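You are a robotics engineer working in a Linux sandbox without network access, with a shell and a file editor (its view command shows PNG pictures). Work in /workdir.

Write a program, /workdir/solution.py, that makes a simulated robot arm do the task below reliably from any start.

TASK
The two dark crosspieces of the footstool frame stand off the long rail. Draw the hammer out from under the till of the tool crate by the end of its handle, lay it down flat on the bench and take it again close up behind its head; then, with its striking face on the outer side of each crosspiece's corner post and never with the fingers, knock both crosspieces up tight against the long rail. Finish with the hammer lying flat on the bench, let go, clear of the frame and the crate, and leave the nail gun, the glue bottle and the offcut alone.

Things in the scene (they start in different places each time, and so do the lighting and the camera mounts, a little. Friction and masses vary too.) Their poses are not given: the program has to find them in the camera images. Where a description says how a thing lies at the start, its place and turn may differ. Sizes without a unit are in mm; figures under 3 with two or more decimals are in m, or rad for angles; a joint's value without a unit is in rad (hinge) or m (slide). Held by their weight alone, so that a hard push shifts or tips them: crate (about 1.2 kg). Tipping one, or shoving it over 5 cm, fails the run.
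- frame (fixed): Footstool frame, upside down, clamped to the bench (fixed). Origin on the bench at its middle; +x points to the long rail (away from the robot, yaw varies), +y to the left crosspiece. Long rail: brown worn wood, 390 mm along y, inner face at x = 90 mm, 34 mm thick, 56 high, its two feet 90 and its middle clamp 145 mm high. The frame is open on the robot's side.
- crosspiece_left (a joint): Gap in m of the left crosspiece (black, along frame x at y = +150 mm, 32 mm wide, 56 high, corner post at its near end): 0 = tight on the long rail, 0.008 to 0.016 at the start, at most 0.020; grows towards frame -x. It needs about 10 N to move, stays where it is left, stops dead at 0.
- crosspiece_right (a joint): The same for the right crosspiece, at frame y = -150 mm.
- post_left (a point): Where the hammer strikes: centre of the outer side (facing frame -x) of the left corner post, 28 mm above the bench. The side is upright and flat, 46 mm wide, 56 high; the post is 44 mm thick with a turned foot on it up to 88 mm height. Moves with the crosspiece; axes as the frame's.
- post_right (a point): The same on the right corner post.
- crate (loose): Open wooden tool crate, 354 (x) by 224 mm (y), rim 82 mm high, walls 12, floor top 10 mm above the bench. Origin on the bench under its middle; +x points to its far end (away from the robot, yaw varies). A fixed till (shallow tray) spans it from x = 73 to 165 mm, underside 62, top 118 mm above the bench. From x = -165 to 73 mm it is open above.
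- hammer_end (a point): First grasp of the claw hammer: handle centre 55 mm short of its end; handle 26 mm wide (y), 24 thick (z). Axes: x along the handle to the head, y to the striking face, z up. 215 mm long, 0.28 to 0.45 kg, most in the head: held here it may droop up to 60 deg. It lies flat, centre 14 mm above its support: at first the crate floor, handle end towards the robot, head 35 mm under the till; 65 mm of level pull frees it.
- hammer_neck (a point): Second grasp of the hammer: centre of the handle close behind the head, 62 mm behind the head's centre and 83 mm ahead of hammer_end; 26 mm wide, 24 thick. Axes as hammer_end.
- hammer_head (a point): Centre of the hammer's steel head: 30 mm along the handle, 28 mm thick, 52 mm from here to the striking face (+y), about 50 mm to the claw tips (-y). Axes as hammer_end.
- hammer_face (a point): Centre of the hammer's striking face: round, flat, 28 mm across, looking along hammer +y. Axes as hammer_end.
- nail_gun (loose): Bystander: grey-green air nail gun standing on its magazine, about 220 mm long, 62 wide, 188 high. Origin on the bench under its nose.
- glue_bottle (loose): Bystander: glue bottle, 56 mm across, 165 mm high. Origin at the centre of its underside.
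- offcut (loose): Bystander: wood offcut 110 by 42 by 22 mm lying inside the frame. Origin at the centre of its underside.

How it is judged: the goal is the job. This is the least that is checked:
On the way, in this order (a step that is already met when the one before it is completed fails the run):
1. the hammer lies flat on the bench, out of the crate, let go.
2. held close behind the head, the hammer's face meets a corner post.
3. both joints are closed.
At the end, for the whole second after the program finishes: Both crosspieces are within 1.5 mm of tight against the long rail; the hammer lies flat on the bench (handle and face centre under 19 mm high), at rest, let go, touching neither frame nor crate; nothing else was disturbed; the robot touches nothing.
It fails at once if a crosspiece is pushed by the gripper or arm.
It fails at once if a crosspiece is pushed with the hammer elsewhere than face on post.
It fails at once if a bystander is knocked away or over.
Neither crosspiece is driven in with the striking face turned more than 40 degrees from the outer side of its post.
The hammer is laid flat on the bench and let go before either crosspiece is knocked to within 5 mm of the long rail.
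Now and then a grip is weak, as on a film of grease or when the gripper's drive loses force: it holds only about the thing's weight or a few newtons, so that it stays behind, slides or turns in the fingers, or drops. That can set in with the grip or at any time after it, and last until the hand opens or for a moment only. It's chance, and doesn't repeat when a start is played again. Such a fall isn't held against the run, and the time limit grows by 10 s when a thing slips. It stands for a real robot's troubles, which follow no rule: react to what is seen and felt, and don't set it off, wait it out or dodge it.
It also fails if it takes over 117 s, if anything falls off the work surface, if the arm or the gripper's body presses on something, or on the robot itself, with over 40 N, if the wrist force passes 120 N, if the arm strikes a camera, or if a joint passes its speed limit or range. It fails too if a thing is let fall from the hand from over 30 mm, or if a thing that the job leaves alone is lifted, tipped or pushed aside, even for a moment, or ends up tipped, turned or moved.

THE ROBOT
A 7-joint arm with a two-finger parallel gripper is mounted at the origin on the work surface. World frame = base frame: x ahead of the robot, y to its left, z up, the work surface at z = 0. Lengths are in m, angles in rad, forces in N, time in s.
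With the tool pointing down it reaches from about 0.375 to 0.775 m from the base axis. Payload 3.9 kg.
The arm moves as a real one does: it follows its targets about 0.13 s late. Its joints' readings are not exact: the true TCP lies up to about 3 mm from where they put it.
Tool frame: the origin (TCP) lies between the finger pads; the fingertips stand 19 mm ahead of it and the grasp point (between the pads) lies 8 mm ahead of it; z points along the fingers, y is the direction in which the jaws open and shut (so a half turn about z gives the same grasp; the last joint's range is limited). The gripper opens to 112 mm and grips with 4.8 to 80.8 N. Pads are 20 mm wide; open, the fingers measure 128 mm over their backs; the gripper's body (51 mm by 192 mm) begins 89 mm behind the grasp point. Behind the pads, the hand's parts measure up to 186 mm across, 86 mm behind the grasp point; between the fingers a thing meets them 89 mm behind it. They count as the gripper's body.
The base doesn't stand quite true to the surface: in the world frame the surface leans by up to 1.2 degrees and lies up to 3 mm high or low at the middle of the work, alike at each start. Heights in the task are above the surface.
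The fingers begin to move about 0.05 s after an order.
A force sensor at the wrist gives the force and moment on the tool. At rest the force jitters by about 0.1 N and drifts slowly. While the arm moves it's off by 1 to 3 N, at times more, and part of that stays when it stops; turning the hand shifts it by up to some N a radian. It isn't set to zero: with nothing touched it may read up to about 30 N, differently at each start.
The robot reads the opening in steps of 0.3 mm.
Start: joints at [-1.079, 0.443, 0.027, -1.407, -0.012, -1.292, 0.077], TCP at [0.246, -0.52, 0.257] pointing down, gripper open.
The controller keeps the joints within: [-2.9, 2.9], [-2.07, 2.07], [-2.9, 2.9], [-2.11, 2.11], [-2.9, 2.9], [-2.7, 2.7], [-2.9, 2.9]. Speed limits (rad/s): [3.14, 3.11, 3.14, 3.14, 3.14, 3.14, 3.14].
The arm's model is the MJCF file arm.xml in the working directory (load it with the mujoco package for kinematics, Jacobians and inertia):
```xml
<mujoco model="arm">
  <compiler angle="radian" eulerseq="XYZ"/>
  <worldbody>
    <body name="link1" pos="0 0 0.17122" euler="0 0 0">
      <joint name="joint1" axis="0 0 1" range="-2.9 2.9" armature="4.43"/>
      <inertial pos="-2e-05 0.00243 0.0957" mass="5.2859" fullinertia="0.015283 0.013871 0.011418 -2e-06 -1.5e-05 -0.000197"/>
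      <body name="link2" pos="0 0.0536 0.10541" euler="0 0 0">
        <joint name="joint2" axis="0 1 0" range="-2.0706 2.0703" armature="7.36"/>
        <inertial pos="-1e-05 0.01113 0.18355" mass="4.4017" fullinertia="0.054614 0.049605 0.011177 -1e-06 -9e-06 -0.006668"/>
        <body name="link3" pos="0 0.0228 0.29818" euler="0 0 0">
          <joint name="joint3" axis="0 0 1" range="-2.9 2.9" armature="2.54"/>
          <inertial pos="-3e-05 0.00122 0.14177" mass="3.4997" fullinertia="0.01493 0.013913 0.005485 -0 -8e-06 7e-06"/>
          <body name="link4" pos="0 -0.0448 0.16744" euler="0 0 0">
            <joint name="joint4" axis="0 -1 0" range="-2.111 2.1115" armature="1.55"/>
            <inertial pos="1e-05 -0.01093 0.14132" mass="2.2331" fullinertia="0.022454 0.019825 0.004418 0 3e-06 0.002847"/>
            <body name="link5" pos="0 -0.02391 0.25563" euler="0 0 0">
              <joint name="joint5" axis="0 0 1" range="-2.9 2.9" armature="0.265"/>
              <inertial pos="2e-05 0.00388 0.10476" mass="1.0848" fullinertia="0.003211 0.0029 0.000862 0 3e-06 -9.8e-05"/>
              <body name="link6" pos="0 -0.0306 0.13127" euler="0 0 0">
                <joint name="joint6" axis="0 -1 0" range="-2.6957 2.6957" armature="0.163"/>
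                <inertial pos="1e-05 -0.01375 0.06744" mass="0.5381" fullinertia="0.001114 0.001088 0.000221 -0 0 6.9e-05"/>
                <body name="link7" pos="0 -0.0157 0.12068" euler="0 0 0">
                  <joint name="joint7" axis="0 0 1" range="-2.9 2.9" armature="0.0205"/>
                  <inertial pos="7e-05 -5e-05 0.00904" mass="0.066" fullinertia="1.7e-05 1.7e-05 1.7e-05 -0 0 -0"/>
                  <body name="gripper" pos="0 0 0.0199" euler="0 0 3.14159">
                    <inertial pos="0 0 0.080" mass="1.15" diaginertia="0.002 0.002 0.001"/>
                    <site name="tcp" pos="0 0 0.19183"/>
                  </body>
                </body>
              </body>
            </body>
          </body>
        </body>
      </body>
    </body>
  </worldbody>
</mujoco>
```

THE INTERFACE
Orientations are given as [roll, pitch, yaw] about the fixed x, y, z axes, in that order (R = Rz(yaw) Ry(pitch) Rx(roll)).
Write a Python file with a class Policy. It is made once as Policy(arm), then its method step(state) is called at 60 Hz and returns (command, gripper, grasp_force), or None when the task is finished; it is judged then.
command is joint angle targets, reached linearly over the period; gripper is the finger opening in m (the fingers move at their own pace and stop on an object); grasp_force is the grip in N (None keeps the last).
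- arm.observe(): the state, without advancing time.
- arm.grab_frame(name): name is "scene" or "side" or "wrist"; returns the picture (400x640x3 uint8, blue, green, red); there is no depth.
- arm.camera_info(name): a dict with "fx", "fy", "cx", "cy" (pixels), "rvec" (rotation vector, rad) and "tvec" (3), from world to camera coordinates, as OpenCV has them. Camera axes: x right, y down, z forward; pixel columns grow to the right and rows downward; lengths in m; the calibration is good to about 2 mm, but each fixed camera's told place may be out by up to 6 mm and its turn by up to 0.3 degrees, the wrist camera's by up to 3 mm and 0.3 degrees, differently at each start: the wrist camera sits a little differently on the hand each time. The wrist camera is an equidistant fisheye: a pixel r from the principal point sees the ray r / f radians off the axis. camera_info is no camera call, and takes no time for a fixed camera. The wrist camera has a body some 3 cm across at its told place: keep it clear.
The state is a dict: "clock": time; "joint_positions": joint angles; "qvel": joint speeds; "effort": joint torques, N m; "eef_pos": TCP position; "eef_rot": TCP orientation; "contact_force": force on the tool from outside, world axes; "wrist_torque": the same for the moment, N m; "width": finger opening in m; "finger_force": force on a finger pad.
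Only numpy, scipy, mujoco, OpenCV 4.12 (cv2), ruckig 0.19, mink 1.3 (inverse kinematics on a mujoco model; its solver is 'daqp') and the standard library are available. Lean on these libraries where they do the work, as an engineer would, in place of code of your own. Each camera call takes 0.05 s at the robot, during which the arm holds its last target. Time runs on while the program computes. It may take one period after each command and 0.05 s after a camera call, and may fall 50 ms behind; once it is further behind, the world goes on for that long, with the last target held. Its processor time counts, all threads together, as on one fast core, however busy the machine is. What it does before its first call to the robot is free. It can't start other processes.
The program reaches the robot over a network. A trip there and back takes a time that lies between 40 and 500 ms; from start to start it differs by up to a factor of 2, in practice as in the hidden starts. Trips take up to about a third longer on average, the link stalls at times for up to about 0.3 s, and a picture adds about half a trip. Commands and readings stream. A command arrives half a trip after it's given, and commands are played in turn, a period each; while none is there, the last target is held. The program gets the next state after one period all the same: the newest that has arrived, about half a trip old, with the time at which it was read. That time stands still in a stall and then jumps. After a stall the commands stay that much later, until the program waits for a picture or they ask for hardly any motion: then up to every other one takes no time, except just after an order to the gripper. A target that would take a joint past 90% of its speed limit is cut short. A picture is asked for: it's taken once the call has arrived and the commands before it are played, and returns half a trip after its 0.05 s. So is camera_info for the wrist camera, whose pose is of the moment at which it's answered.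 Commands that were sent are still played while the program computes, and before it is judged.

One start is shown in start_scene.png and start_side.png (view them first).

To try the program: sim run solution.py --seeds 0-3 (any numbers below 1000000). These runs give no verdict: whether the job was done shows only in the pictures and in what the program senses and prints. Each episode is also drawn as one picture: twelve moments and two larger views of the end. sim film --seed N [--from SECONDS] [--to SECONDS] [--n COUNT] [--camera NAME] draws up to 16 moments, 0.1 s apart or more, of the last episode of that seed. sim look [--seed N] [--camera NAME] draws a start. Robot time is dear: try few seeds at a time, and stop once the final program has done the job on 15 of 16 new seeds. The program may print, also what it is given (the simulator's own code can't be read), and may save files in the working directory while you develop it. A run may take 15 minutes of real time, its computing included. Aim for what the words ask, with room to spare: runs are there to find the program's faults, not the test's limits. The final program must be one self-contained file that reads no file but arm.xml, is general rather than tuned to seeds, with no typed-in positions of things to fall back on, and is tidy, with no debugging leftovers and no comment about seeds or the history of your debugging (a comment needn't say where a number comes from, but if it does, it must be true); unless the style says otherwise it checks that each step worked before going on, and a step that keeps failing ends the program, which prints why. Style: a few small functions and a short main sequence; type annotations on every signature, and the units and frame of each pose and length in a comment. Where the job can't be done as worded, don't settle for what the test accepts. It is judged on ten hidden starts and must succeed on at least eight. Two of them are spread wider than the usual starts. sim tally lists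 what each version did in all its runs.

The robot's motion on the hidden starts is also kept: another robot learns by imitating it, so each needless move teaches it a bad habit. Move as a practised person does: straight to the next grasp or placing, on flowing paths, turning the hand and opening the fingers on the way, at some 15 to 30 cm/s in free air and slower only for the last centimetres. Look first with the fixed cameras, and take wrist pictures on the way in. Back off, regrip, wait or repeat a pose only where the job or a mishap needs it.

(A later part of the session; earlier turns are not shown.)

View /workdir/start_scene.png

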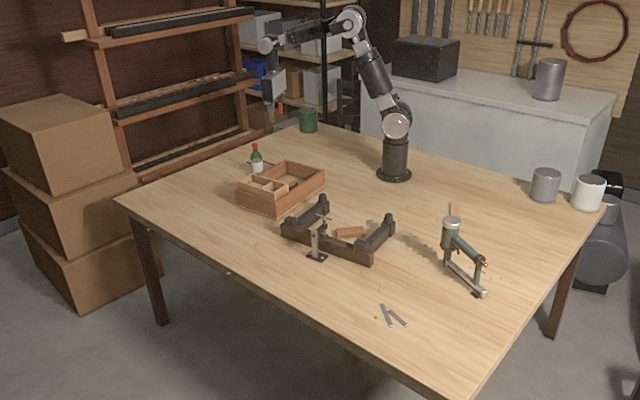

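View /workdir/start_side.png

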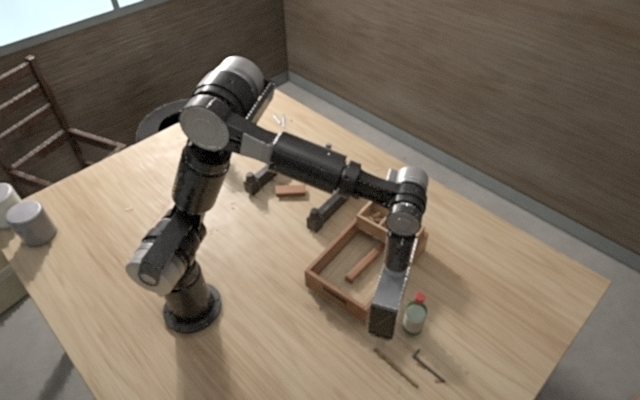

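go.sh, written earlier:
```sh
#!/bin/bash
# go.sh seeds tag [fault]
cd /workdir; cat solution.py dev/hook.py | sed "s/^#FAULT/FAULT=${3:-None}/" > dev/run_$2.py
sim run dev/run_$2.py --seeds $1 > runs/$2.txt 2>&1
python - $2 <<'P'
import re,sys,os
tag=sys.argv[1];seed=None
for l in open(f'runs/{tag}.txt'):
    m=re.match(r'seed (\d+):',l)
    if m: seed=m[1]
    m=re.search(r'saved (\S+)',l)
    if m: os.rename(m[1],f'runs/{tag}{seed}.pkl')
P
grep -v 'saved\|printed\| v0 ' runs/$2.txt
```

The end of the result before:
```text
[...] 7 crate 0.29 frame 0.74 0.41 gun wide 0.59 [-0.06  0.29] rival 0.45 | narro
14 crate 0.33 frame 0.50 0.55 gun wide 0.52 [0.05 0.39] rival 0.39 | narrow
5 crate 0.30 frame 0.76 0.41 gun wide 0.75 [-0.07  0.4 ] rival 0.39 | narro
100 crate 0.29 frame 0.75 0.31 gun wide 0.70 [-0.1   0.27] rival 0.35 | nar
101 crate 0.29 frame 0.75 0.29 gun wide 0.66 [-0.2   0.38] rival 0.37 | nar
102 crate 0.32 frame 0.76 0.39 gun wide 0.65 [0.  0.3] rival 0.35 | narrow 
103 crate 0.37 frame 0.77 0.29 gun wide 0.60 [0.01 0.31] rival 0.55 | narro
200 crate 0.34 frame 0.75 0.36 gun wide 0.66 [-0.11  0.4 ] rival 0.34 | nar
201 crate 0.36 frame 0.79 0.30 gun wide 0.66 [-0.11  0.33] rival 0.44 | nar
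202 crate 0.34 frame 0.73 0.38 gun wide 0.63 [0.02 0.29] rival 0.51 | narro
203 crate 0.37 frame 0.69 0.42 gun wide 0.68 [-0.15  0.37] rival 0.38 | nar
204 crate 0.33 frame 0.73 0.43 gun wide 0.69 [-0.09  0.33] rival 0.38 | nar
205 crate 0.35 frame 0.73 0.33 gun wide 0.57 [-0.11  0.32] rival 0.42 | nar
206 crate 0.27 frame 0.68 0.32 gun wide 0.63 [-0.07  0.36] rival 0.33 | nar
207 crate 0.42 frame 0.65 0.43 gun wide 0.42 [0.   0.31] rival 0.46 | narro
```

```bash
cd /workdir && md5sum solution.py && dev/go.sh 208-215 i | grep -v 'hammer 0\|head 0' | cut -c1-130; grep ' v0 ' runs/i.txt | cut -c1-90; cat dev/fx.py
```

```text
6d47e01e618a00f0a61374be8fd27257  solution.py
seed 208: ran (29.77 s, 0.46 s of it while the program computed)
  peaks (forces smoothed over 0.04 s; joint_speed as a share of its limit): {'wrist_N': 21.71, 'joint_speed': 0.48}
      3.5 v1 crate 0.76 d=(11.0,-8.1,-0.019) at (0.515,-0.257,-0.00) lag 0.6 cpu 0.10
     11.4 v3 frame 0.70 d=(-18.0,0.0,0.005) at (0.663,0.162,0.23) lag 1.0 cpu 0.12
          stance -0.15 yaw -1.57 slope -0.00 gun [-0.026  0.31 ] cpu 0.02
     18.4 v5 post 0.68 d=(-3.0,0.4,-0.000) at (0.694,0.016,0.23) lag 0.8 cpu 0.04
     20.1 BLOW stroke 60.0 went 48.6 recoil 20.1 wmax 25.5
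          stance 0.15 yaw -1.57 slope -0.00 gun [-0.026  0.31 ] cpu 0.01
     22.5 v6 post 0.71 d=(-3.4,1.4,-0.000) at (0.625,0.309,0.23) lag 0.6 cpu 0.02
     24.0 BLOW stroke 59.6 went 48.0 recoil 21.9 wmax 25.5
    done: both crosspieces are tight and the hammer lies on the bench
seed 209: ran (31.2 s, 0.47 s of it while the program computed)
  peaks (forces smoothed over 0.04 s; joint_speed as a share of its limit): {'wrist_N': 34.29, 'joint_speed': 0.57}
      3.3 v1 crate 0.77 d=(11.1,-0.6,-0.031) at (0.442,-0.228,0.04) lag 0.6 cpu 0.11
     11.3 v3 frame 0.65 d=(0.0,-2.7,0.005) at (0.600,0.136,-0.05) lag 0.9 cpu 0.11
          stance -0.15 yaw -1.57 slope -0.00 gun [-0.051  0.356] cpu 0.01
     18.4 v5 post 0.48 d=(-6.4,-1.0,0.000) at (0.586,-0.015,-0.05) lag 0.6 cpu 0.03
     19.9 BLOW stroke 58.0 went 42.9 recoil 19.2 wmax 25.5
     21.5 BLOW stroke 65.0 went 43.2 recoil 31.0 wmax 25.5
          stance 0.15 yaw -1.57 slope -0.00 gun [-0.051  0.356] cpu 0.01
     23.9 v6 post 0.52 d=(-3.0,3.0,0.000) at (0.605,0.289,-0.05) lag 1.3 cpu 0.02
     25.4 BLOW stroke 60.0 went 44.0 recoil 34.5 wmax 25.5
    done: both crosspieces are tight and the hammer lies on the bench
seed 210: ran (31.34 s, 0.56 s of it while the program computed)
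  peaks (forces smoothed over 0.04 s; joint_speed as a share of its limit): {'wrist_N': 30.36, 'joint_speed': 0.51}
      3.7 v1 crate 0.64 d=(9.7,-15.4,-0.031) at (0.480,-0.337,-0.24) lag 1.0 cpu 0.14
     11.7 v3 frame 0.68 d=(-16.1,0.0,-0.005) at (0.671,0.017,-0.10) lag 0.8 cpu 0.18
          stance -0.15 yaw -1.57 slope -0.00 gun [-0.124  0.476] cpu 0.01
     17.9 finger force 45.0 width 0.0258
     18.4 finger force 80.0 width 0.0255
     19.1 v5 post 0.75 d=(-7.4,5.4,0.000) at (0.649,-0.126,-0.10) lag 1.2 cpu 0.03
     20.8 BLOW stroke 58.0 went 43.5 recoil 29.9 wmax 25.5
          stance 0.15 yaw -1.57 slope -0.00 gun [-0.124  0.476] cpu 0.01
     23.5 v6 post 0.69 d=(-3.4,5.4,0.000) at (0.683,0.172,-0.10) lag 1.3 cpu 0.02
     25.1 BLOW stroke 59.6 went 44.4 recoil 29.9 wmax 25.5
    done: both crosspieces are tight and the hammer lies on the bench
seed 211: ran (32.59 s, 0.55 s of it while the program computed)
  peaks (forces smoothed over 0.04 s; joint_speed as a share of its limit): {'wrist_N': 29.76, 'joint_speed': 0.51}
      4.4 v1 crate 0.68 d=(0.7,-3.3,-0.013) at (0.600,-0.159,0.12) lag 0.4 cpu 0.10
     12.7 v3 frame 0.63 d=(-12.0,0.0,-0.015) at (0.678,0.189,0.17) lag 1.6 cpu 0.12
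          stance -0.15 yaw -1.57 slope -0.00 gun [0.011 0.373] cpu 0.01
     20.2 v5 post 0.62 d=(12.0,0.0,0.000) at (0.716,0.044,0.17) lag 1.3 cpu 0.03
     21.9 BLOW stroke 68.0 went 55.5 recoil 27.4 wmax 25.5
          stance 0.15 yaw -1.57 slope -0.00 gun [0.011 0.373] cpu 0.01
     24.6 v6 post 0.51 d=(3.6,-1.0,0.000) at (0.656,0.337,0.17) lag 1.1 cpu 0.03
     26.4 BLOW stroke 66.6 went 51.5 recoil 29.8 wmax 25.5
    done: both crosspieces are tight and the hammer lies on the bench
seed 212: ran (29.98 s, 0.55 s of it while the program computed)
  peaks (forces smoothed over 0.04 s; joint_speed as a share of its limit): {'wrist_N': 37.66, 'joint_speed': 0.57}
      3.4 v1 crate 0.62 d=(10.1,-0.1,-0.025) at (0.494,-0.327,-0.06) lag 0.7 cpu 0.11
     11.2 v3 frame 0.69 d=(-3.2,2.0,-0.005) at (0.685,-0.008,-0.23) lag 0.9 cpu 0.11
          stance -0.15 yaw -1.57 slope -0.00 gun [-0.241  0.481] cpu 0.02
     18.3 v5 post 0.67 d=(6.0,-3.0,0.000) at (0.656,-0.158,-0.23) lag 1.1 cpu 0.03
     19.9 BLOW stroke 68.0 went 49.5 recoil 33.5 wmax 25.5
          stance 0.15 yaw -1.57 slope -0.00 gun [-0.241  0.481] cpu 0.01
     22.5 v6 post 0.62 d=(2.0,-3.6,0.000) at (0.720,0.134,-0.23) lag 0.7 cpu 0.03
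     24.1 BLOW stroke 65.0 went 46.8 recoil 37.8 wmax 25.5
    done: both crosspieces are tight and the hammer lies on the bench
seed 213: ran (30.5 s, 0.5 s of it while the program computed)
  peaks (forces smoothed over 0.04 s; joint_speed as a share of its limit): {'wrist_N': 32.04, 'joint_speed': 0.52}
      3.9 v1 crate 0.73 d=(-4.1,-9.0,-0.006) at (0.523,-0.167,0.03) lag 0.7 cpu 0.15
     11.8 v3 frame 0.64 d=(-4.0,2.8,-0.010) at (0.646,0.203,0.05) lag 1.5 cpu 0.13
          stance -0.15 yaw -1.57 slope -0.00 gun [-0.046  0.251] cpu 0.01
     18.9 v5 post 0.46 d=(6.0,1.0,0.000) at (0.659,0.055,0.05) lag 0.9 cpu 0.03
     20.6 BLOW stroke 68.0 went 50.6 recoil 32.1 wmax 25.5
          stance 0.15 yaw -1.57 slope 0.60 gun [-0.046  0.251] cpu 0.08
     23.1 v6 post 0.63 d=(-0.4,-1.4,0.000) at (0.639,0.352,0.05) lag 0.3 cpu 0.04
     24.7 BLOW stroke 62.6 went 49.2 recoil 25.1 wmax 25.5
    done: both crosspieces are tight and the hammer lies on the bench
seed 214: ran (30.48 s, 0.53 s of it while the program computed)
  peaks (forces smoothed over 0.04 s; joint_speed as a share of its limit): {'wrist_N': 24.38, 'joint_speed': 0.51}
      3.8 v1 crate 0.60 d=(10.4,-6.3,-0.025) at (0.500,-0.180,-0.17) lag 0.7 cpu 0.14
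     11.5 v3 frame 0.64 d=(-21.5,11.6,-0.035) at (0.583,0.197,0.19) lag 1.6 cpu 0.12
          stance -0.15 yaw -1.57 slope -0.00 gun [0.015 0.271] cpu 0.01
     18.7 v5 post 0.63 d=(6.6,-0.6,-0.000) at (0.618,0.051,0.19) lag 0.7 cpu 0.03
     20.4 BLOW stroke 68.0 went 53.7 recoil 24.3 wmax 25.5
          stance 0.15 yaw -1.57 slope -0.00 gun [0.015 0.271] cpu 0.01
     22.9 v6 post 0.68 d=(0.0,-0.0,-0.000) at (0.554,0.345,0.19) lag 0.4 cpu 0.03
     24.6 BLOW stroke 63.0 went 50.8 recoil 24.4 wmax 25.5
    done: both crosspieces are tight and the hammer lies on the bench
seed 215: ran (28.7 s, 0.47 s of it while the program computed)
  peaks (forces smoothed over 0.04 s; joint_speed as a share of its limit): {'wrist_N': 27.63, 'joint_speed': 0.47}
      3.1 v1 crate 0.66 d=(-10.2,-26.0,-0.013) at (0.515,-0.384,-0.05) lag 1.0 cpu 0.14
     10.7 v3 frame 0.64 d=(-6.0,3.8,-0.005) at (0.649,0.014,0.05) lag 1.7 cpu 0.12
          stance -0.15 yaw -1.57 slope -0.00 gun [-0.045  0.437] cpu 0.01
     17.5 v5 post 0.66 d=(6.9,-0.6,-0.000) at (0.664,-0.137,0.05) lag 0.7 cpu 0.03
     19.1 BLOW stroke 68.0 went 53.0 recoil 27.7 wmax 25.5
          stance 0.15 yaw -1.57 slope -0.00 gun [-0.045  0.437] cpu 0.02
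     21.5 v6 post 0.57 d=(3.9,0.0,-0.000) at (0.646,0.164,0.05) lag 1.8 cpu 0.03
     23.1 BLOW stroke 66.9 went 52.1 recoil 26.9 wmax 25.5
    done: both crosspieces are tight and the hammer lies on the bench
seed 208 drawn, picture: /workdir/pics/film_58_208.png
seed 209 drawn, picture: /workdir/pics/film_58_209.png
seed 210 drawn, picture: /workdir/pics/film_58_210.png
seed 211 drawn, picture: /workdir/pics/film_58_211.png
seed 212 drawn, picture: /workdir/pics/film_58_212.png
seed 213 drawn, picture: /workdir/pics/film_58_213.png
seed 214 drawn, picture: /workdir/pics/film_58_214.png
seed 215 drawn, picture: /workdir/pics/film_58_215.png
8 run
      0.2 v0 crate 0.58 d=(-71.6,-248.9,0.019) at (0.503,-0.249,0.02) lag 0.0 cpu 0.16
      0.2 v0 frame 0.71 d=(94.6,174.2,0.225) at (0.670,0.174,0.23) lag 0.0 cpu 0.13
      0.2 v0 gun 0.58 d=(-25.9,-109.6,1.050) at (0.575,0.471,1.28) lag 0.0 cpu 0.21
      0.2 v0 crate 0.66 d=(-144.0,-228.0,0.075) at (0.431,-0.228,0.07) lag 0.0 cpu 0.14
      0.2 v0 frame 0.70 d=(14.1,138.1,-0.056) at (0.589,0.138,-0.06) lag 0.0 cpu 0.13
      0.2 v0 gun 0.74 d=(-51.3,-64.1,1.350) at (0.558,0.496,1.29) lag 0.0 cpu 0.19
      0.2 v0 crate 0.54 d=(-101.6,-320.4,-0.206) at (0.473,-0.320,-0.21) lag 0.0 cpu 0.17
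      0.2 v0 frame 0.73 d=(105.8,32.6,-0.094) at (0.681,0.033,-0.09) lag 0.0 cpu 0.16
      0.2 v0 gun 0.66 d=(-124.3,56.0,1.013) at (0.602,0.518,0.92) lag 0.0 cpu 0.21
      0.2 v0 crate 0.64 d=(23.4,-156.0,0.131) at (0.598,-0.156,0.13) lag 0.0 cpu 0.16
      0.2 v0 frame 0.66 d=(113.8,194.8,0.187) at (0.689,0.195,0.19) lag 0.0 cpu 0.14
      0.2 v0 gun 0.44 d=(11.4,-47.3,1.331) at (0.631,0.563,1.52) lag 0.0 cpu 0.22
      0.2 v0 crate 0.54 d=(-90.7,-326.8,-0.037) at (0.484,-0.327,-0.04) lag 0.0 cpu 0.16
      0.2 v0 frame 0.64 d=(102.7,-10.1,-0.225) at (0.678,-0.010,-0.23) lag 0.0 cpu 0.14
      0.2 v0 gun 0.61 d=(-240.9,61.5,1.744) at (0.550,0.513,1.52) lag 0.0 cpu 0.21
      0.2 v0 crate 0.68 d=(-47.9,-157.8,0.037) at (0.527,-0.158,0.04) lag 0.0 cpu 0.16
      0.2 v0 frame 0.69 d=(78.7,209.9,0.056) at (0.654,0.210,0.06) lag 0.0 cpu 0.14
      0.2 v0 gun 0.59 d=(-46.2,-168.9,1.519) at (0.593,0.458,1.57) lag 0.0 cpu 0.21
      0.2 v0 crate 0.51 d=(-84.9,-171.8,-0.150) at (0.490,-0.172,-0.15) lag 0.0 cpu 0.16
      0.2 v0 frame 0.72 d=(22.0,198.5,0.225) at (0.597,0.198,0.23) lag 0.0 cpu 0.14
      0.2 v0 gun 0.61 d=(15.4,-149.5,0.956) at (0.552,0.466,1.18) lag 0.0 cpu 0.21
      0.2 v0 crate 0.68 d=(-49.0,-358.8,-0.037) at (0.526,-0.359,-0.04) lag 0.0 cpu 0.24
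      0.2 v0 frame 0.71 d=(91.7,35.6,0.056) at (0.667,0.036,0.06) lag 0.0 cpu 0.19
      0.2 v0 gun 0.64 d=(-44.7,17.4,1.163) at (0.597,0.470,1.22) lag 0.0 cpu 0.29
import sys,glob,pickle;sys.path.insert(0,'.')
from solution import *
o=[]
for f in sys.argv[1:]:
    R=pickle.load(open(f'runs/{f}.pkl','rb'));L=R['log'];F=[T for i,p,T in R['fits'] if len(p)==15][-1];a=F[:3,0]
    for i,p,T in R['fits']:
        if len(p)==6 and i>0 and p[0][1]==(0,0,.7):
            t0=R['views'][i][4]['clock'];t1=R['views'][i+1][4]['clock'];S=[x for x in L if t0<=x[0]['clock']<t1]
            X=np.array([(x[2]-S[2][2])[:3,3]@a for x in S])*1e3;Fo=np.array([(S[2][0]['contact_force']-x[0]['contact_force'])@a for x in S])
            im=np.full((250,320,3),255,np.uint8)
            for v in range(0,50,10): cv2.line(im,(0,230-5*v),(320,230-5*v),(220,)*3)
            for v in range(20,60,5): cv2.line(im,((v-20)*8,0),((v-20)*8,250),(220,)*3)
            cv2.polylines(im,[np.int32(np.c_[(X-20)*8,230-5*Fo])],False,(0,0,200),1,cv2.LINE_AA);cv2.putText(im,f'{f} v{i}',(5,15),0,.5,0);o.append(im)
while len(o)%4:o.append(o[0]*0)
cv2.imwrite('m.png',np.vstack([np.hstack(o[i:i+4]) for i in range(0,len(o),4)]))
```

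```bash
cd /workdir && python dev/fx.py i208 i209 i210 i211 i212 i213 i214 i215 && cp m.png m1.png && python - <<'P'
import pickle,cv2,numpy as np
o=[]
for s in range(208,216):
    R=pickle.load(open(f'runs/i{s}.pkl','rb'));a=R['views'][0][0];b=R['end']
    b=b[0] if isinstance(b,(tuple,list)) else b
    d=np.clip(cv2.absdiff(cv2.GaussianBlur(a,(3,3),0),cv2.GaussianBlur(b,(3,3),0)).astype(int)*4,0,255).astype(np.uint8)
    c=np.s_[120:340,200:520];o.append(cv2.resize(np.hstack([b[c],d[c]]),None,fx=1.5,fy=1.5,interpolation=cv2.INTER_CUBIC))
cv2.imwrite('m2.png',np.vstack([np.hstack(o[i:i+2]) for i in range(0,8,2)]))
P
```

View /workdir/m1.png

View /workdir/m2.png

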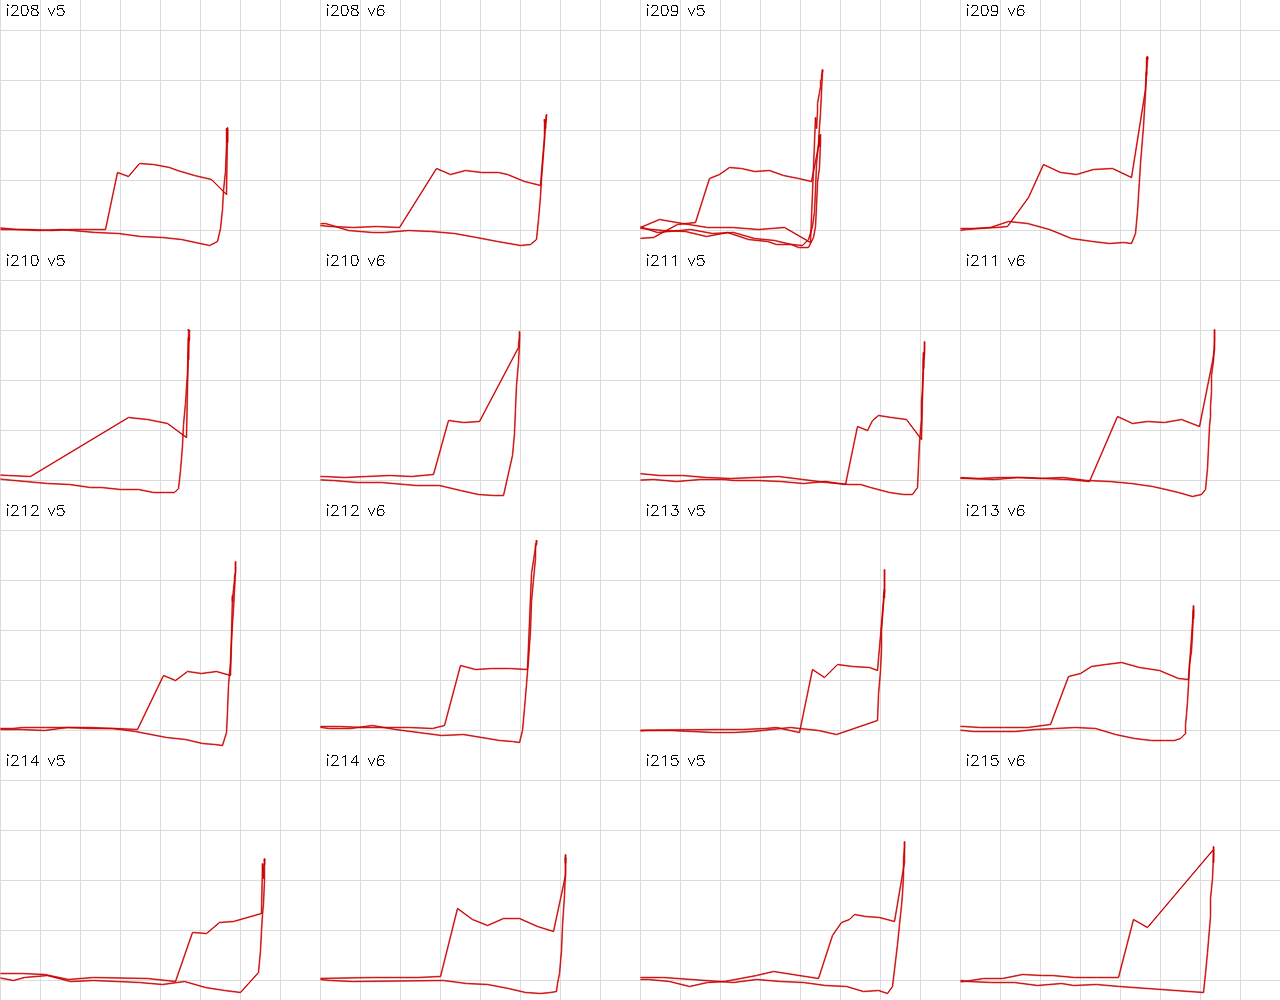

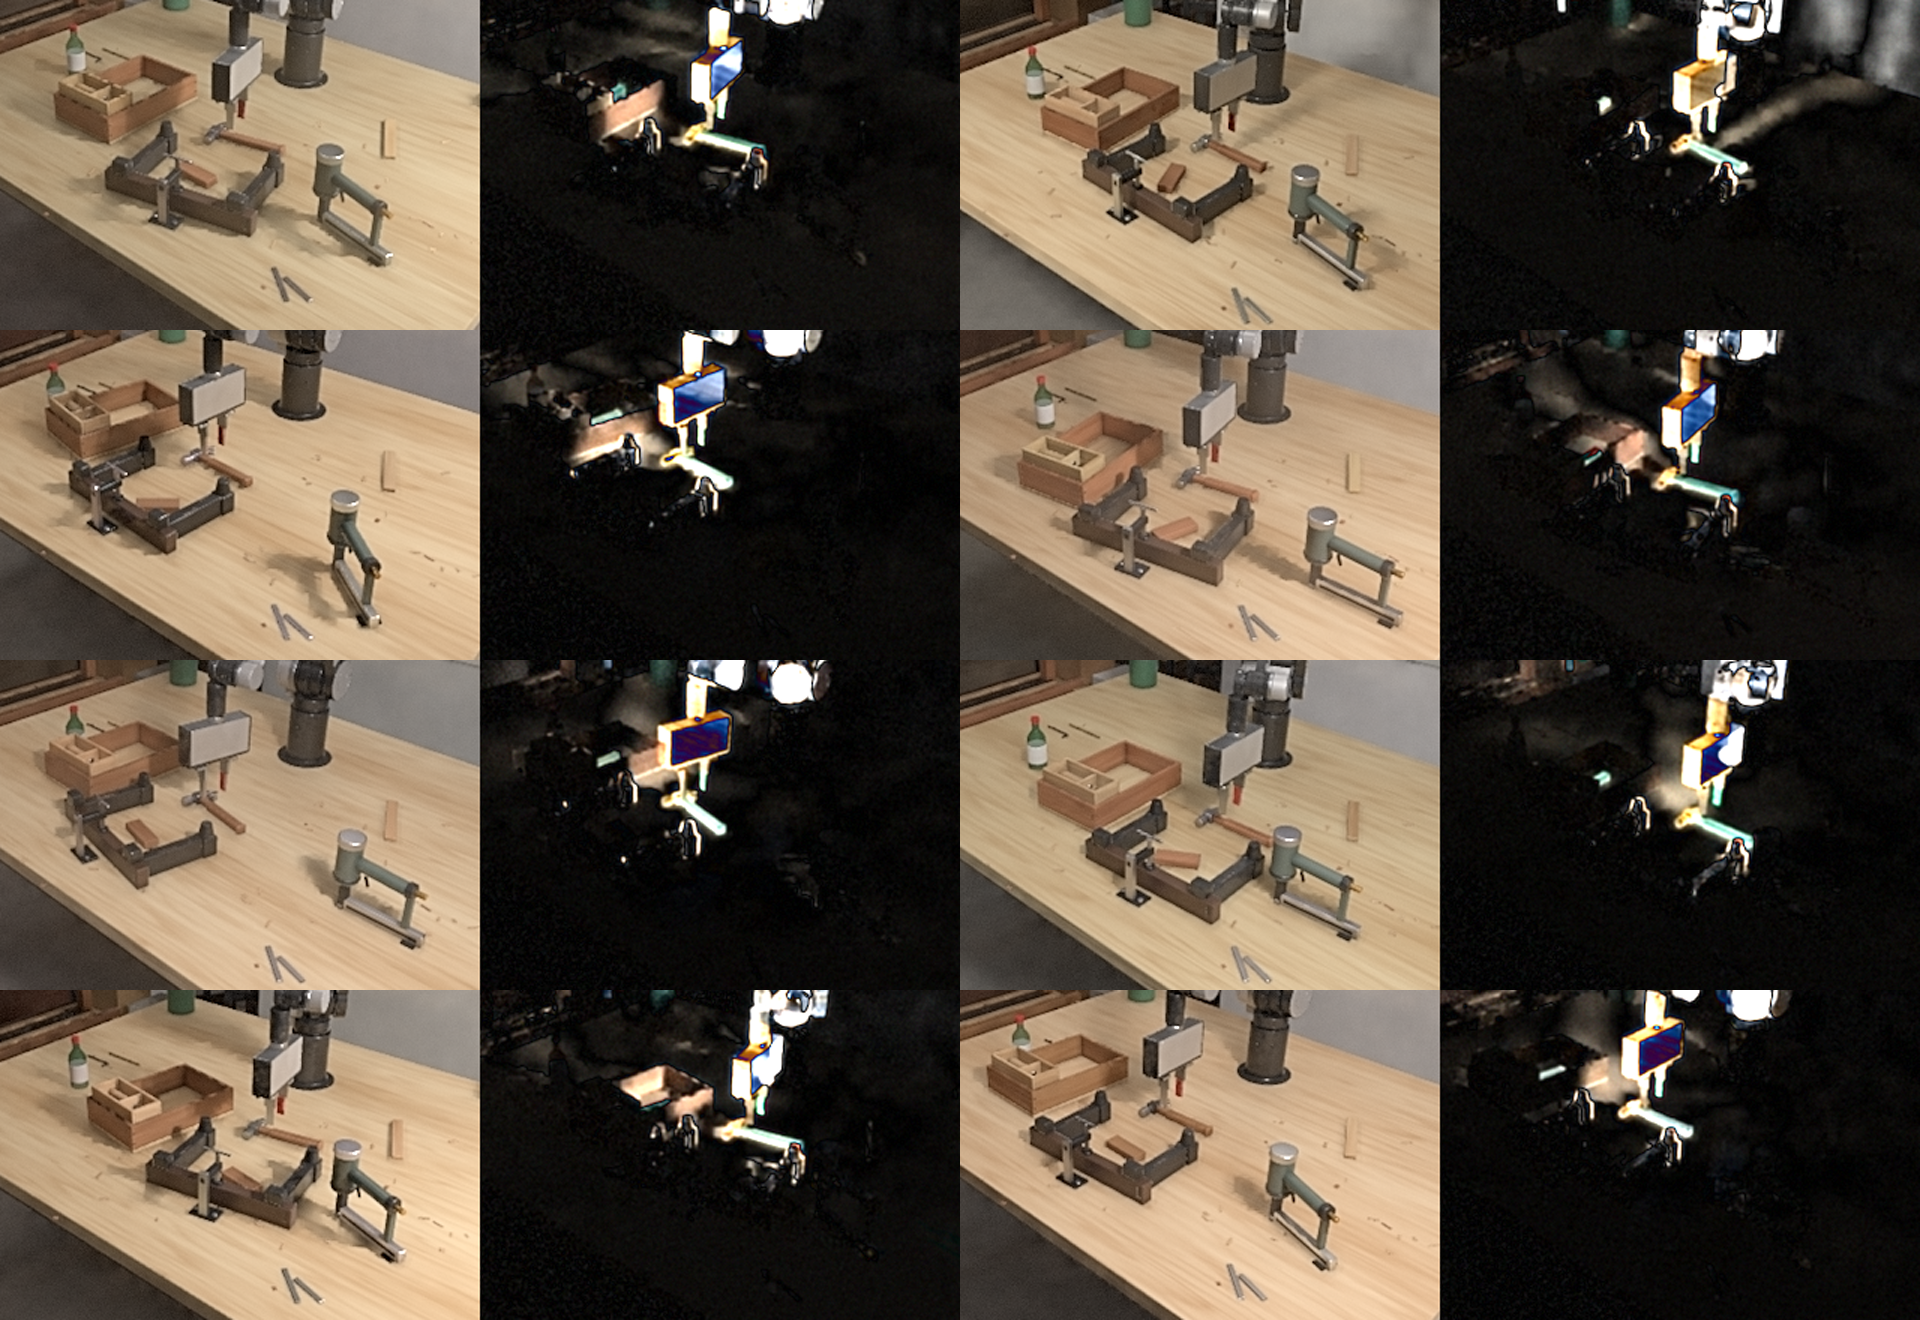

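```bash
cd /workdir && sim run solution.py --seeds 216-223 2>&1 | tee runs/j.txt; md5sum solution.py
```

```text
seed 216: ran (28.59 s, 0.34 s of it while the program computed)
  peaks (forces smoothed over 0.04 s; joint_speed as a share of its limit): {'wrist_N': 28.54, 'joint_speed': 0.47}
  printed:
    done: both crosspieces are tight and the hammer lies on the bench
seed 217: ran (27.65 s, 0.33 s of it while the program computed)
  peaks (forces smoothed over 0.04 s; joint_speed as a share of its limit): {'wrist_N': 29.65, 'joint_speed': 0.53}
  printed:
    done: both crosspieces are tight and the hammer lies on the bench
seed 218: ran (29.75 s, 0.33 s of it while the program computed)
  peaks (forces smoothed over 0.04 s; joint_speed as a share of its limit): {'wrist_N': 33.98, 'joint_speed': 0.48}
  printed:
    done: both crosspieces are tight and the hammer lies on the bench
seed 219: ran (30.62 s, 0.36 s of it while the program computed)
  peaks (forces smoothed over 0.04 s; joint_speed as a share of its limit): {'wrist_N': 28.96, 'joint_speed': 0.33}
  printed:
    done: both crosspieces are tight and the hammer lies on the bench
seed 220: ran (30.67 s, 0.42 s of it while the program computed)
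  peaks (forces smoothed over 0.04 s; joint_speed as a share of its limit): {'wrist_N': 36.55, 'joint_speed': 0.53}
  printed:
    done: both crosspieces are tight and the hammer lies on the bench
seed 221: ran (33.17 s, 0.68 s of it while the program computed)
  peaks (forces smoothed over 0.04 s; joint_speed as a share of its limit): {'wrist_N': 29.48, 'joint_speed': 0.53}
  printed:
    the grip did not hold in the pull: looking for the hammer
    done: both crosspieces are tight and the hammer lies on the bench
seed 222: ran (36.43 s, 0.6 s of it while the program computed)
  peaks (forces smoothed over 0.04 s; joint_speed as a share of its limit): {'wrist_N': 31.26, 'joint_speed': 0.48}
  printed:
    the hammer has shifted in the fingers: laying it down for a new grip
    done: both crosspieces are tight and the hammer lies on the bench
seed 223: ran (32.34 s, 0.46 s of it while the program computed)
  peaks (forces smoothed over 0.04 s; joint_speed as a share of its limit): {'wrist_N': 29.31, 'joint_speed': 0.47}
  printed:
    done: both crosspieces are tight and the hammer lies on the bench
seed 216 drawn, picture: /workdir/pics/film_66_216.png
seed 217 drawn, picture: /workdir/pics/film_66_217.png
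seed 218 drawn, picture: /workdir/pics/film_66_218.png
seed 219 drawn, picture: /workdir/pics/film_66_219.png
seed 220 drawn, picture: /workdir/pics/film_66_220.png
seed 221 drawn, picture: /workdir/pics/film_66_221.png
seed 222 drawn, picture: /workdir/pics/film_66_222.png
seed 223 drawn, picture: /workdir/pics/film_66_223.png
8 run
6d47e01e618a00f0a61374be8fd27257  solution.py
```

View /workdir/pics/film_66_221.png

View /workdir/pics/film_66_222.png

```bash
cd /workdir && sim tally; python - <<'P'
import cv2
print(cv2.imread('pics/film_66_216.png').shape)
P
```

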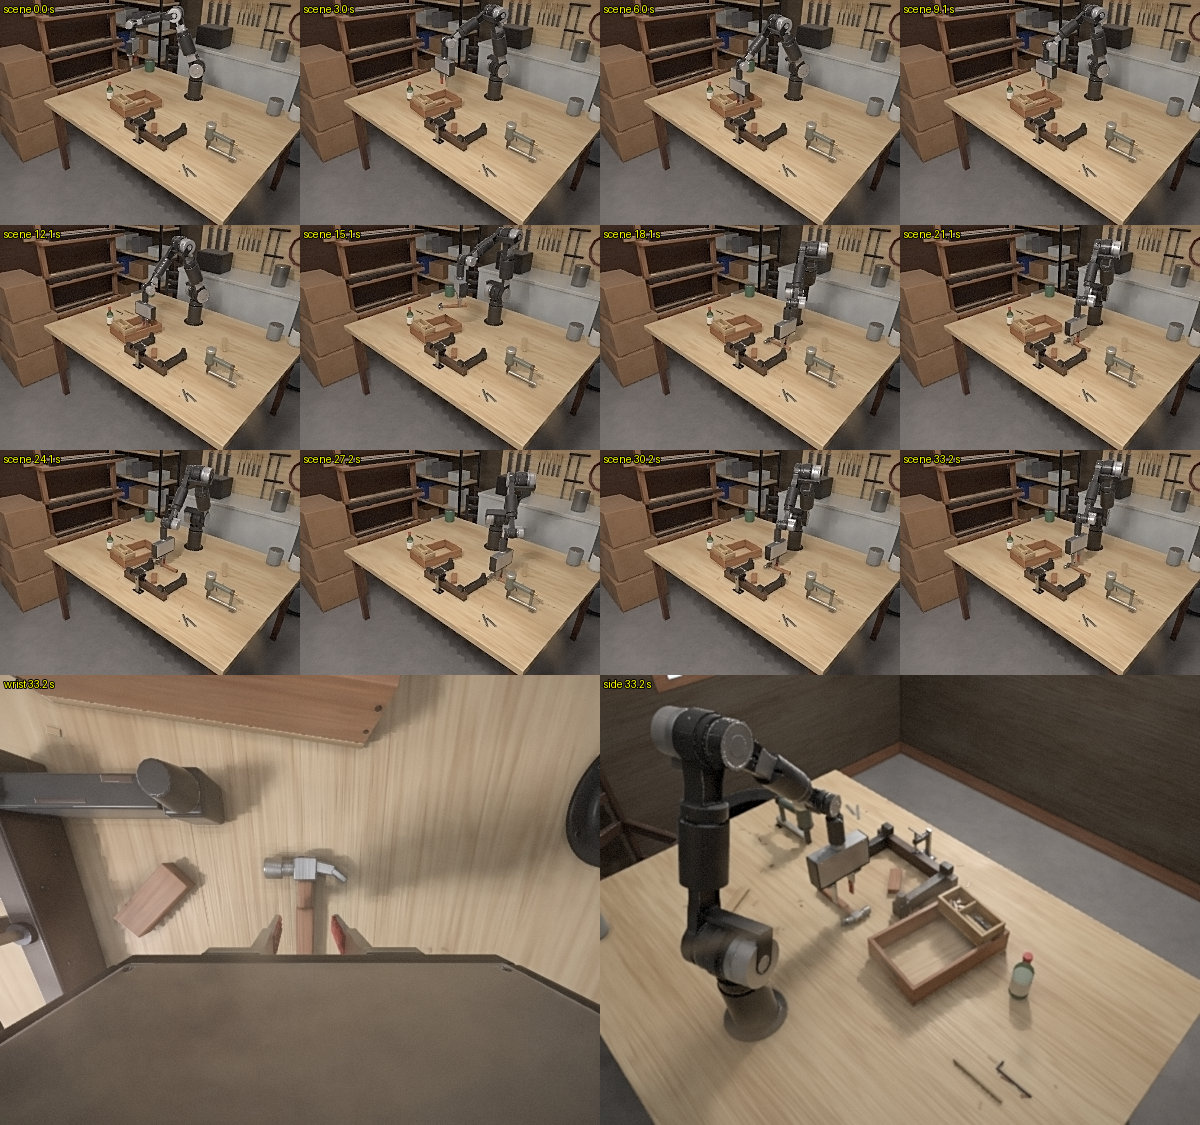

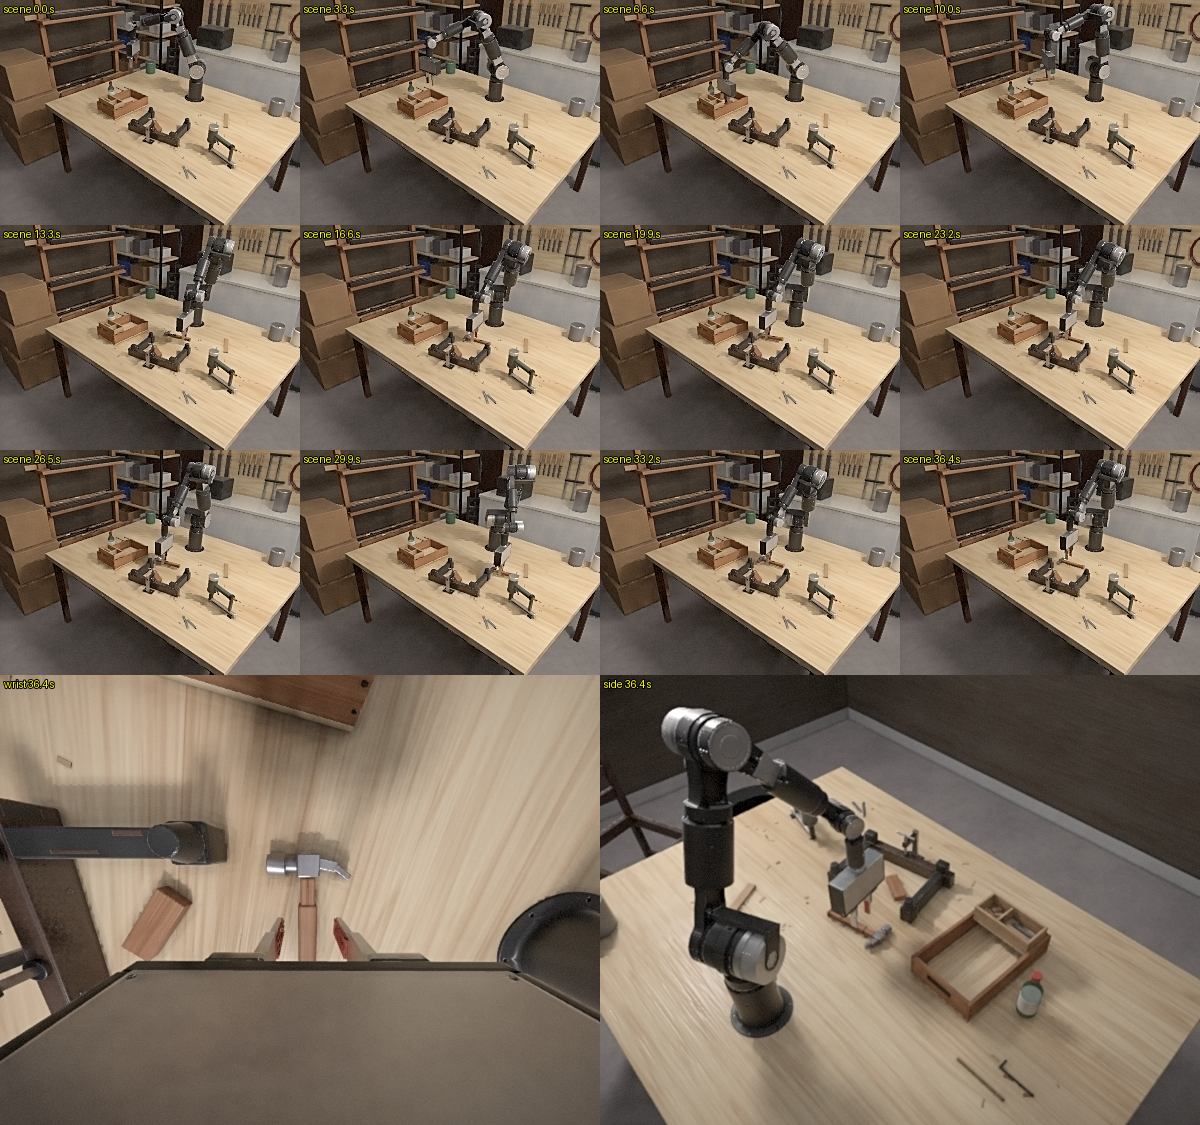

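```text
versions 1-10: 30 runs
version 11, dev/run_c.py: 1 runs, on seeds 2; peak wrist force 61 N, highest fall 8 mm, largest shift of a thing to be left alone 0 mm
version 12, dev/run_d.py: 1 runs, on seeds 3; peak wrist force 27 N, highest fall 0 mm, largest shift of a thing to be left alone 0 mm
version 13, dev/run_e.py: 1 runs, on seeds 4; peak wrist force 36 N, highest fall 0 mm, largest shift of a thing to be left alone 0 mm
version 14, dev/run_f.py: 1 runs, on seeds 5; peak wrist force 30 N, highest fall 140 mm, largest shift of a thing to be left alone 0 mm
version 15, dev/run_c.py: 1 runs, on seeds 2; peak wrist force 36 N, highest fall 6 mm, largest shift of a thing to be left alone 0 mm
version 16, dev/run_d.py: 1 runs, on seeds 6; peak wrist force 31 N, highest fall 0 mm, largest shift of a thing to be left alone 0 mm
version 17, dev/run_e.py: 1 runs, on seeds 7; peak wrist force 45 N, highest fall 52 mm, largest shift of a thing to be left alone 0 mm
version 18, dev/run_f.py: 1 runs, on seeds 14; peak wrist force 26 N, highest fall 0 mm, largest shift of a thing to be left alone 0 mm
version 19, dev/run_g.py: 4 runs, on seeds 100-103; peak wrist force 30 N, highest fall 0 mm, largest shift of a thing to be left alone 0 mm
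version 20, dev/run_h.py: 8 runs, on seeds 200-207; peak wrist force 38 N, highest fall 0 mm, largest shift of a thing to be left alone 0 mm
version 21, dev/run_i.py: 8 runs, on seeds 208-215; peak wrist force 38 N, highest fall 0 mm, largest shift of a thing to be left alone 0 mm
version 22, solution.py as it stands: 8 runs, on seeds 216-223; peak wrist force 36 N, highest fall 0 mm, largest shift of a thing to be left alone 0 mm
(1125, 1200, 3)
```

```bash
cd /workdir && python - <<'P'
import cv2,numpy as np,ast
o=[cv2.resize(cv2.imread(f'pics/film_66_{s}.png')[675:],None,fx=.8,fy=.8,interpolation=cv2.INTER_AREA) for s in (216,217,218,219,220,223)]
cv2.imwrite('m.png',np.vstack([np.hstack(o[i:i+2]) for i in (0,2,4)]))
t=ast.parse(open('solution.py').read())
print([f.name for f in ast.walk(t) if isinstance(f,ast.FunctionDef) and (f.returns is None or any(a.annotation is None and a.arg!='self' for a in f.args.args))])
P
grep -n -i 'seed\|debug\|open(\|pickle' solution.py; wc -l solution.py
```

View /workdir/m.png

```text
[]
724 solution.py
```

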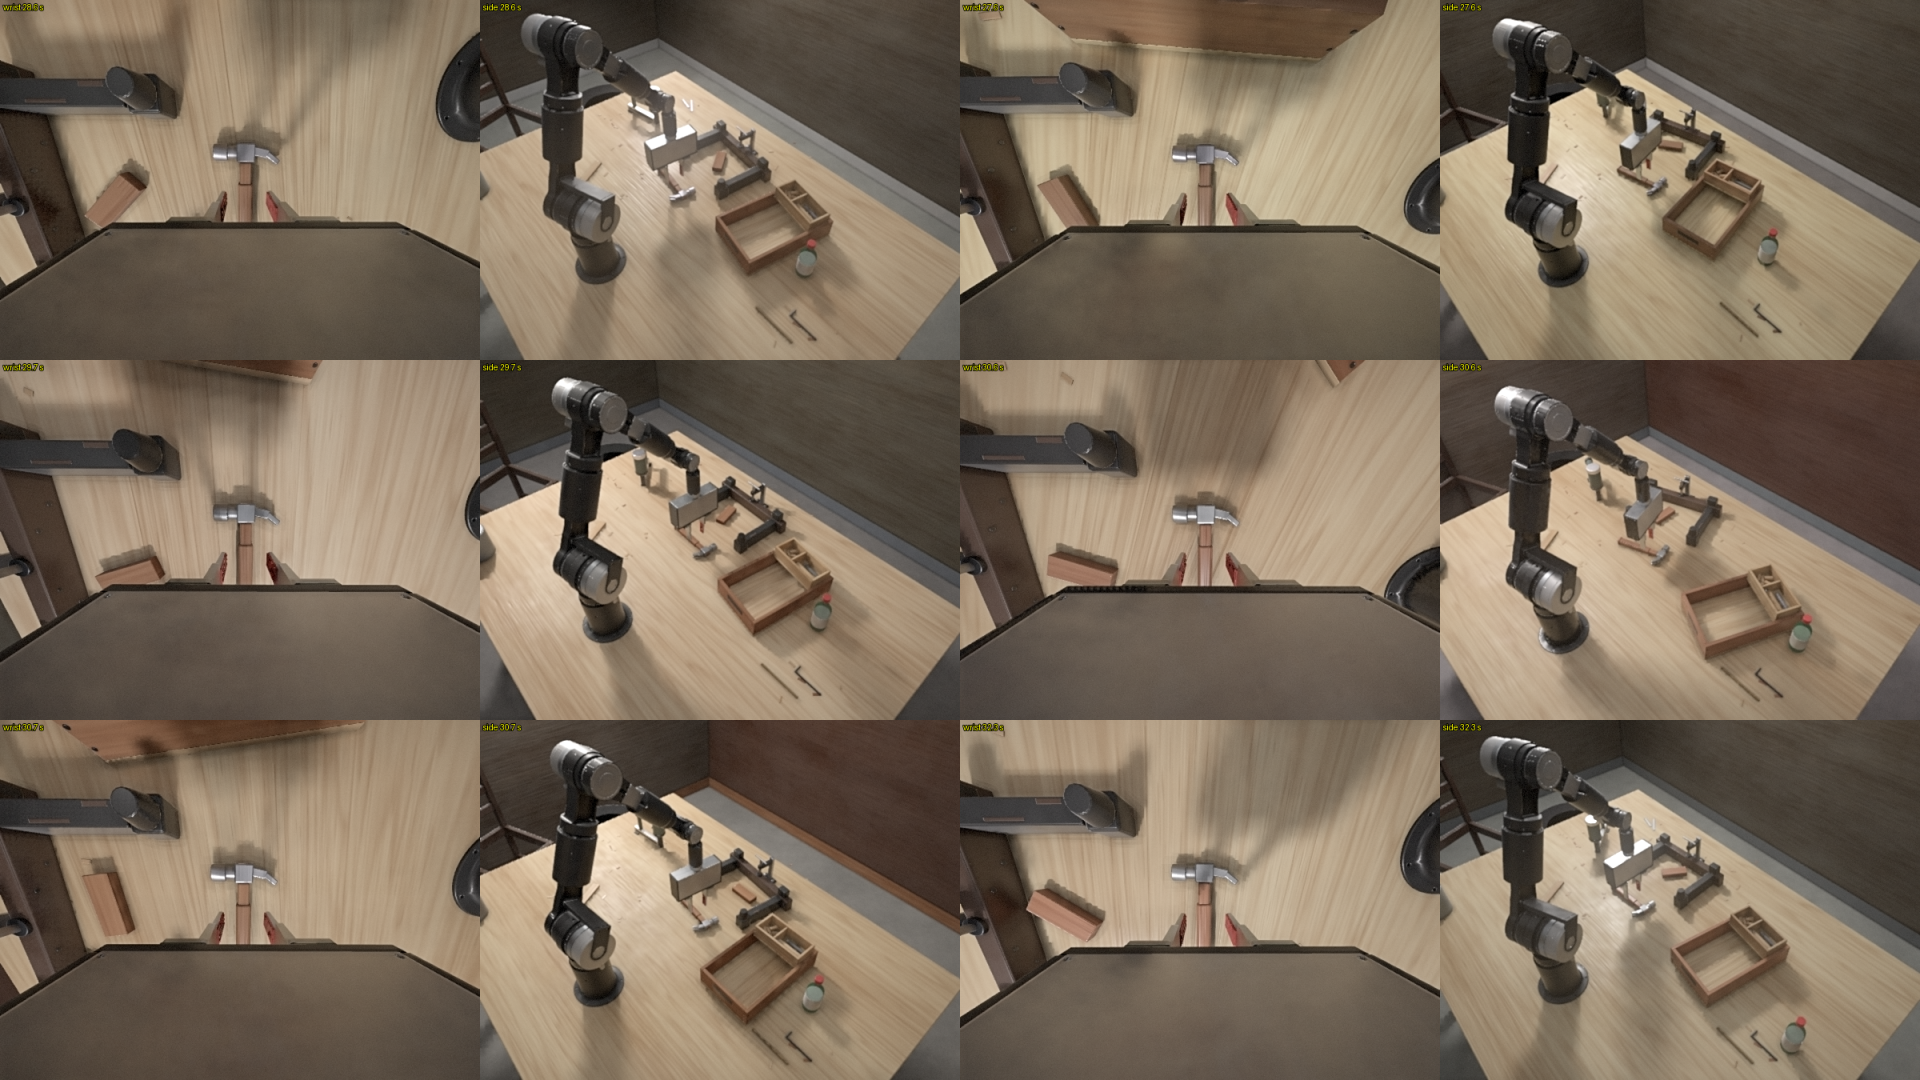

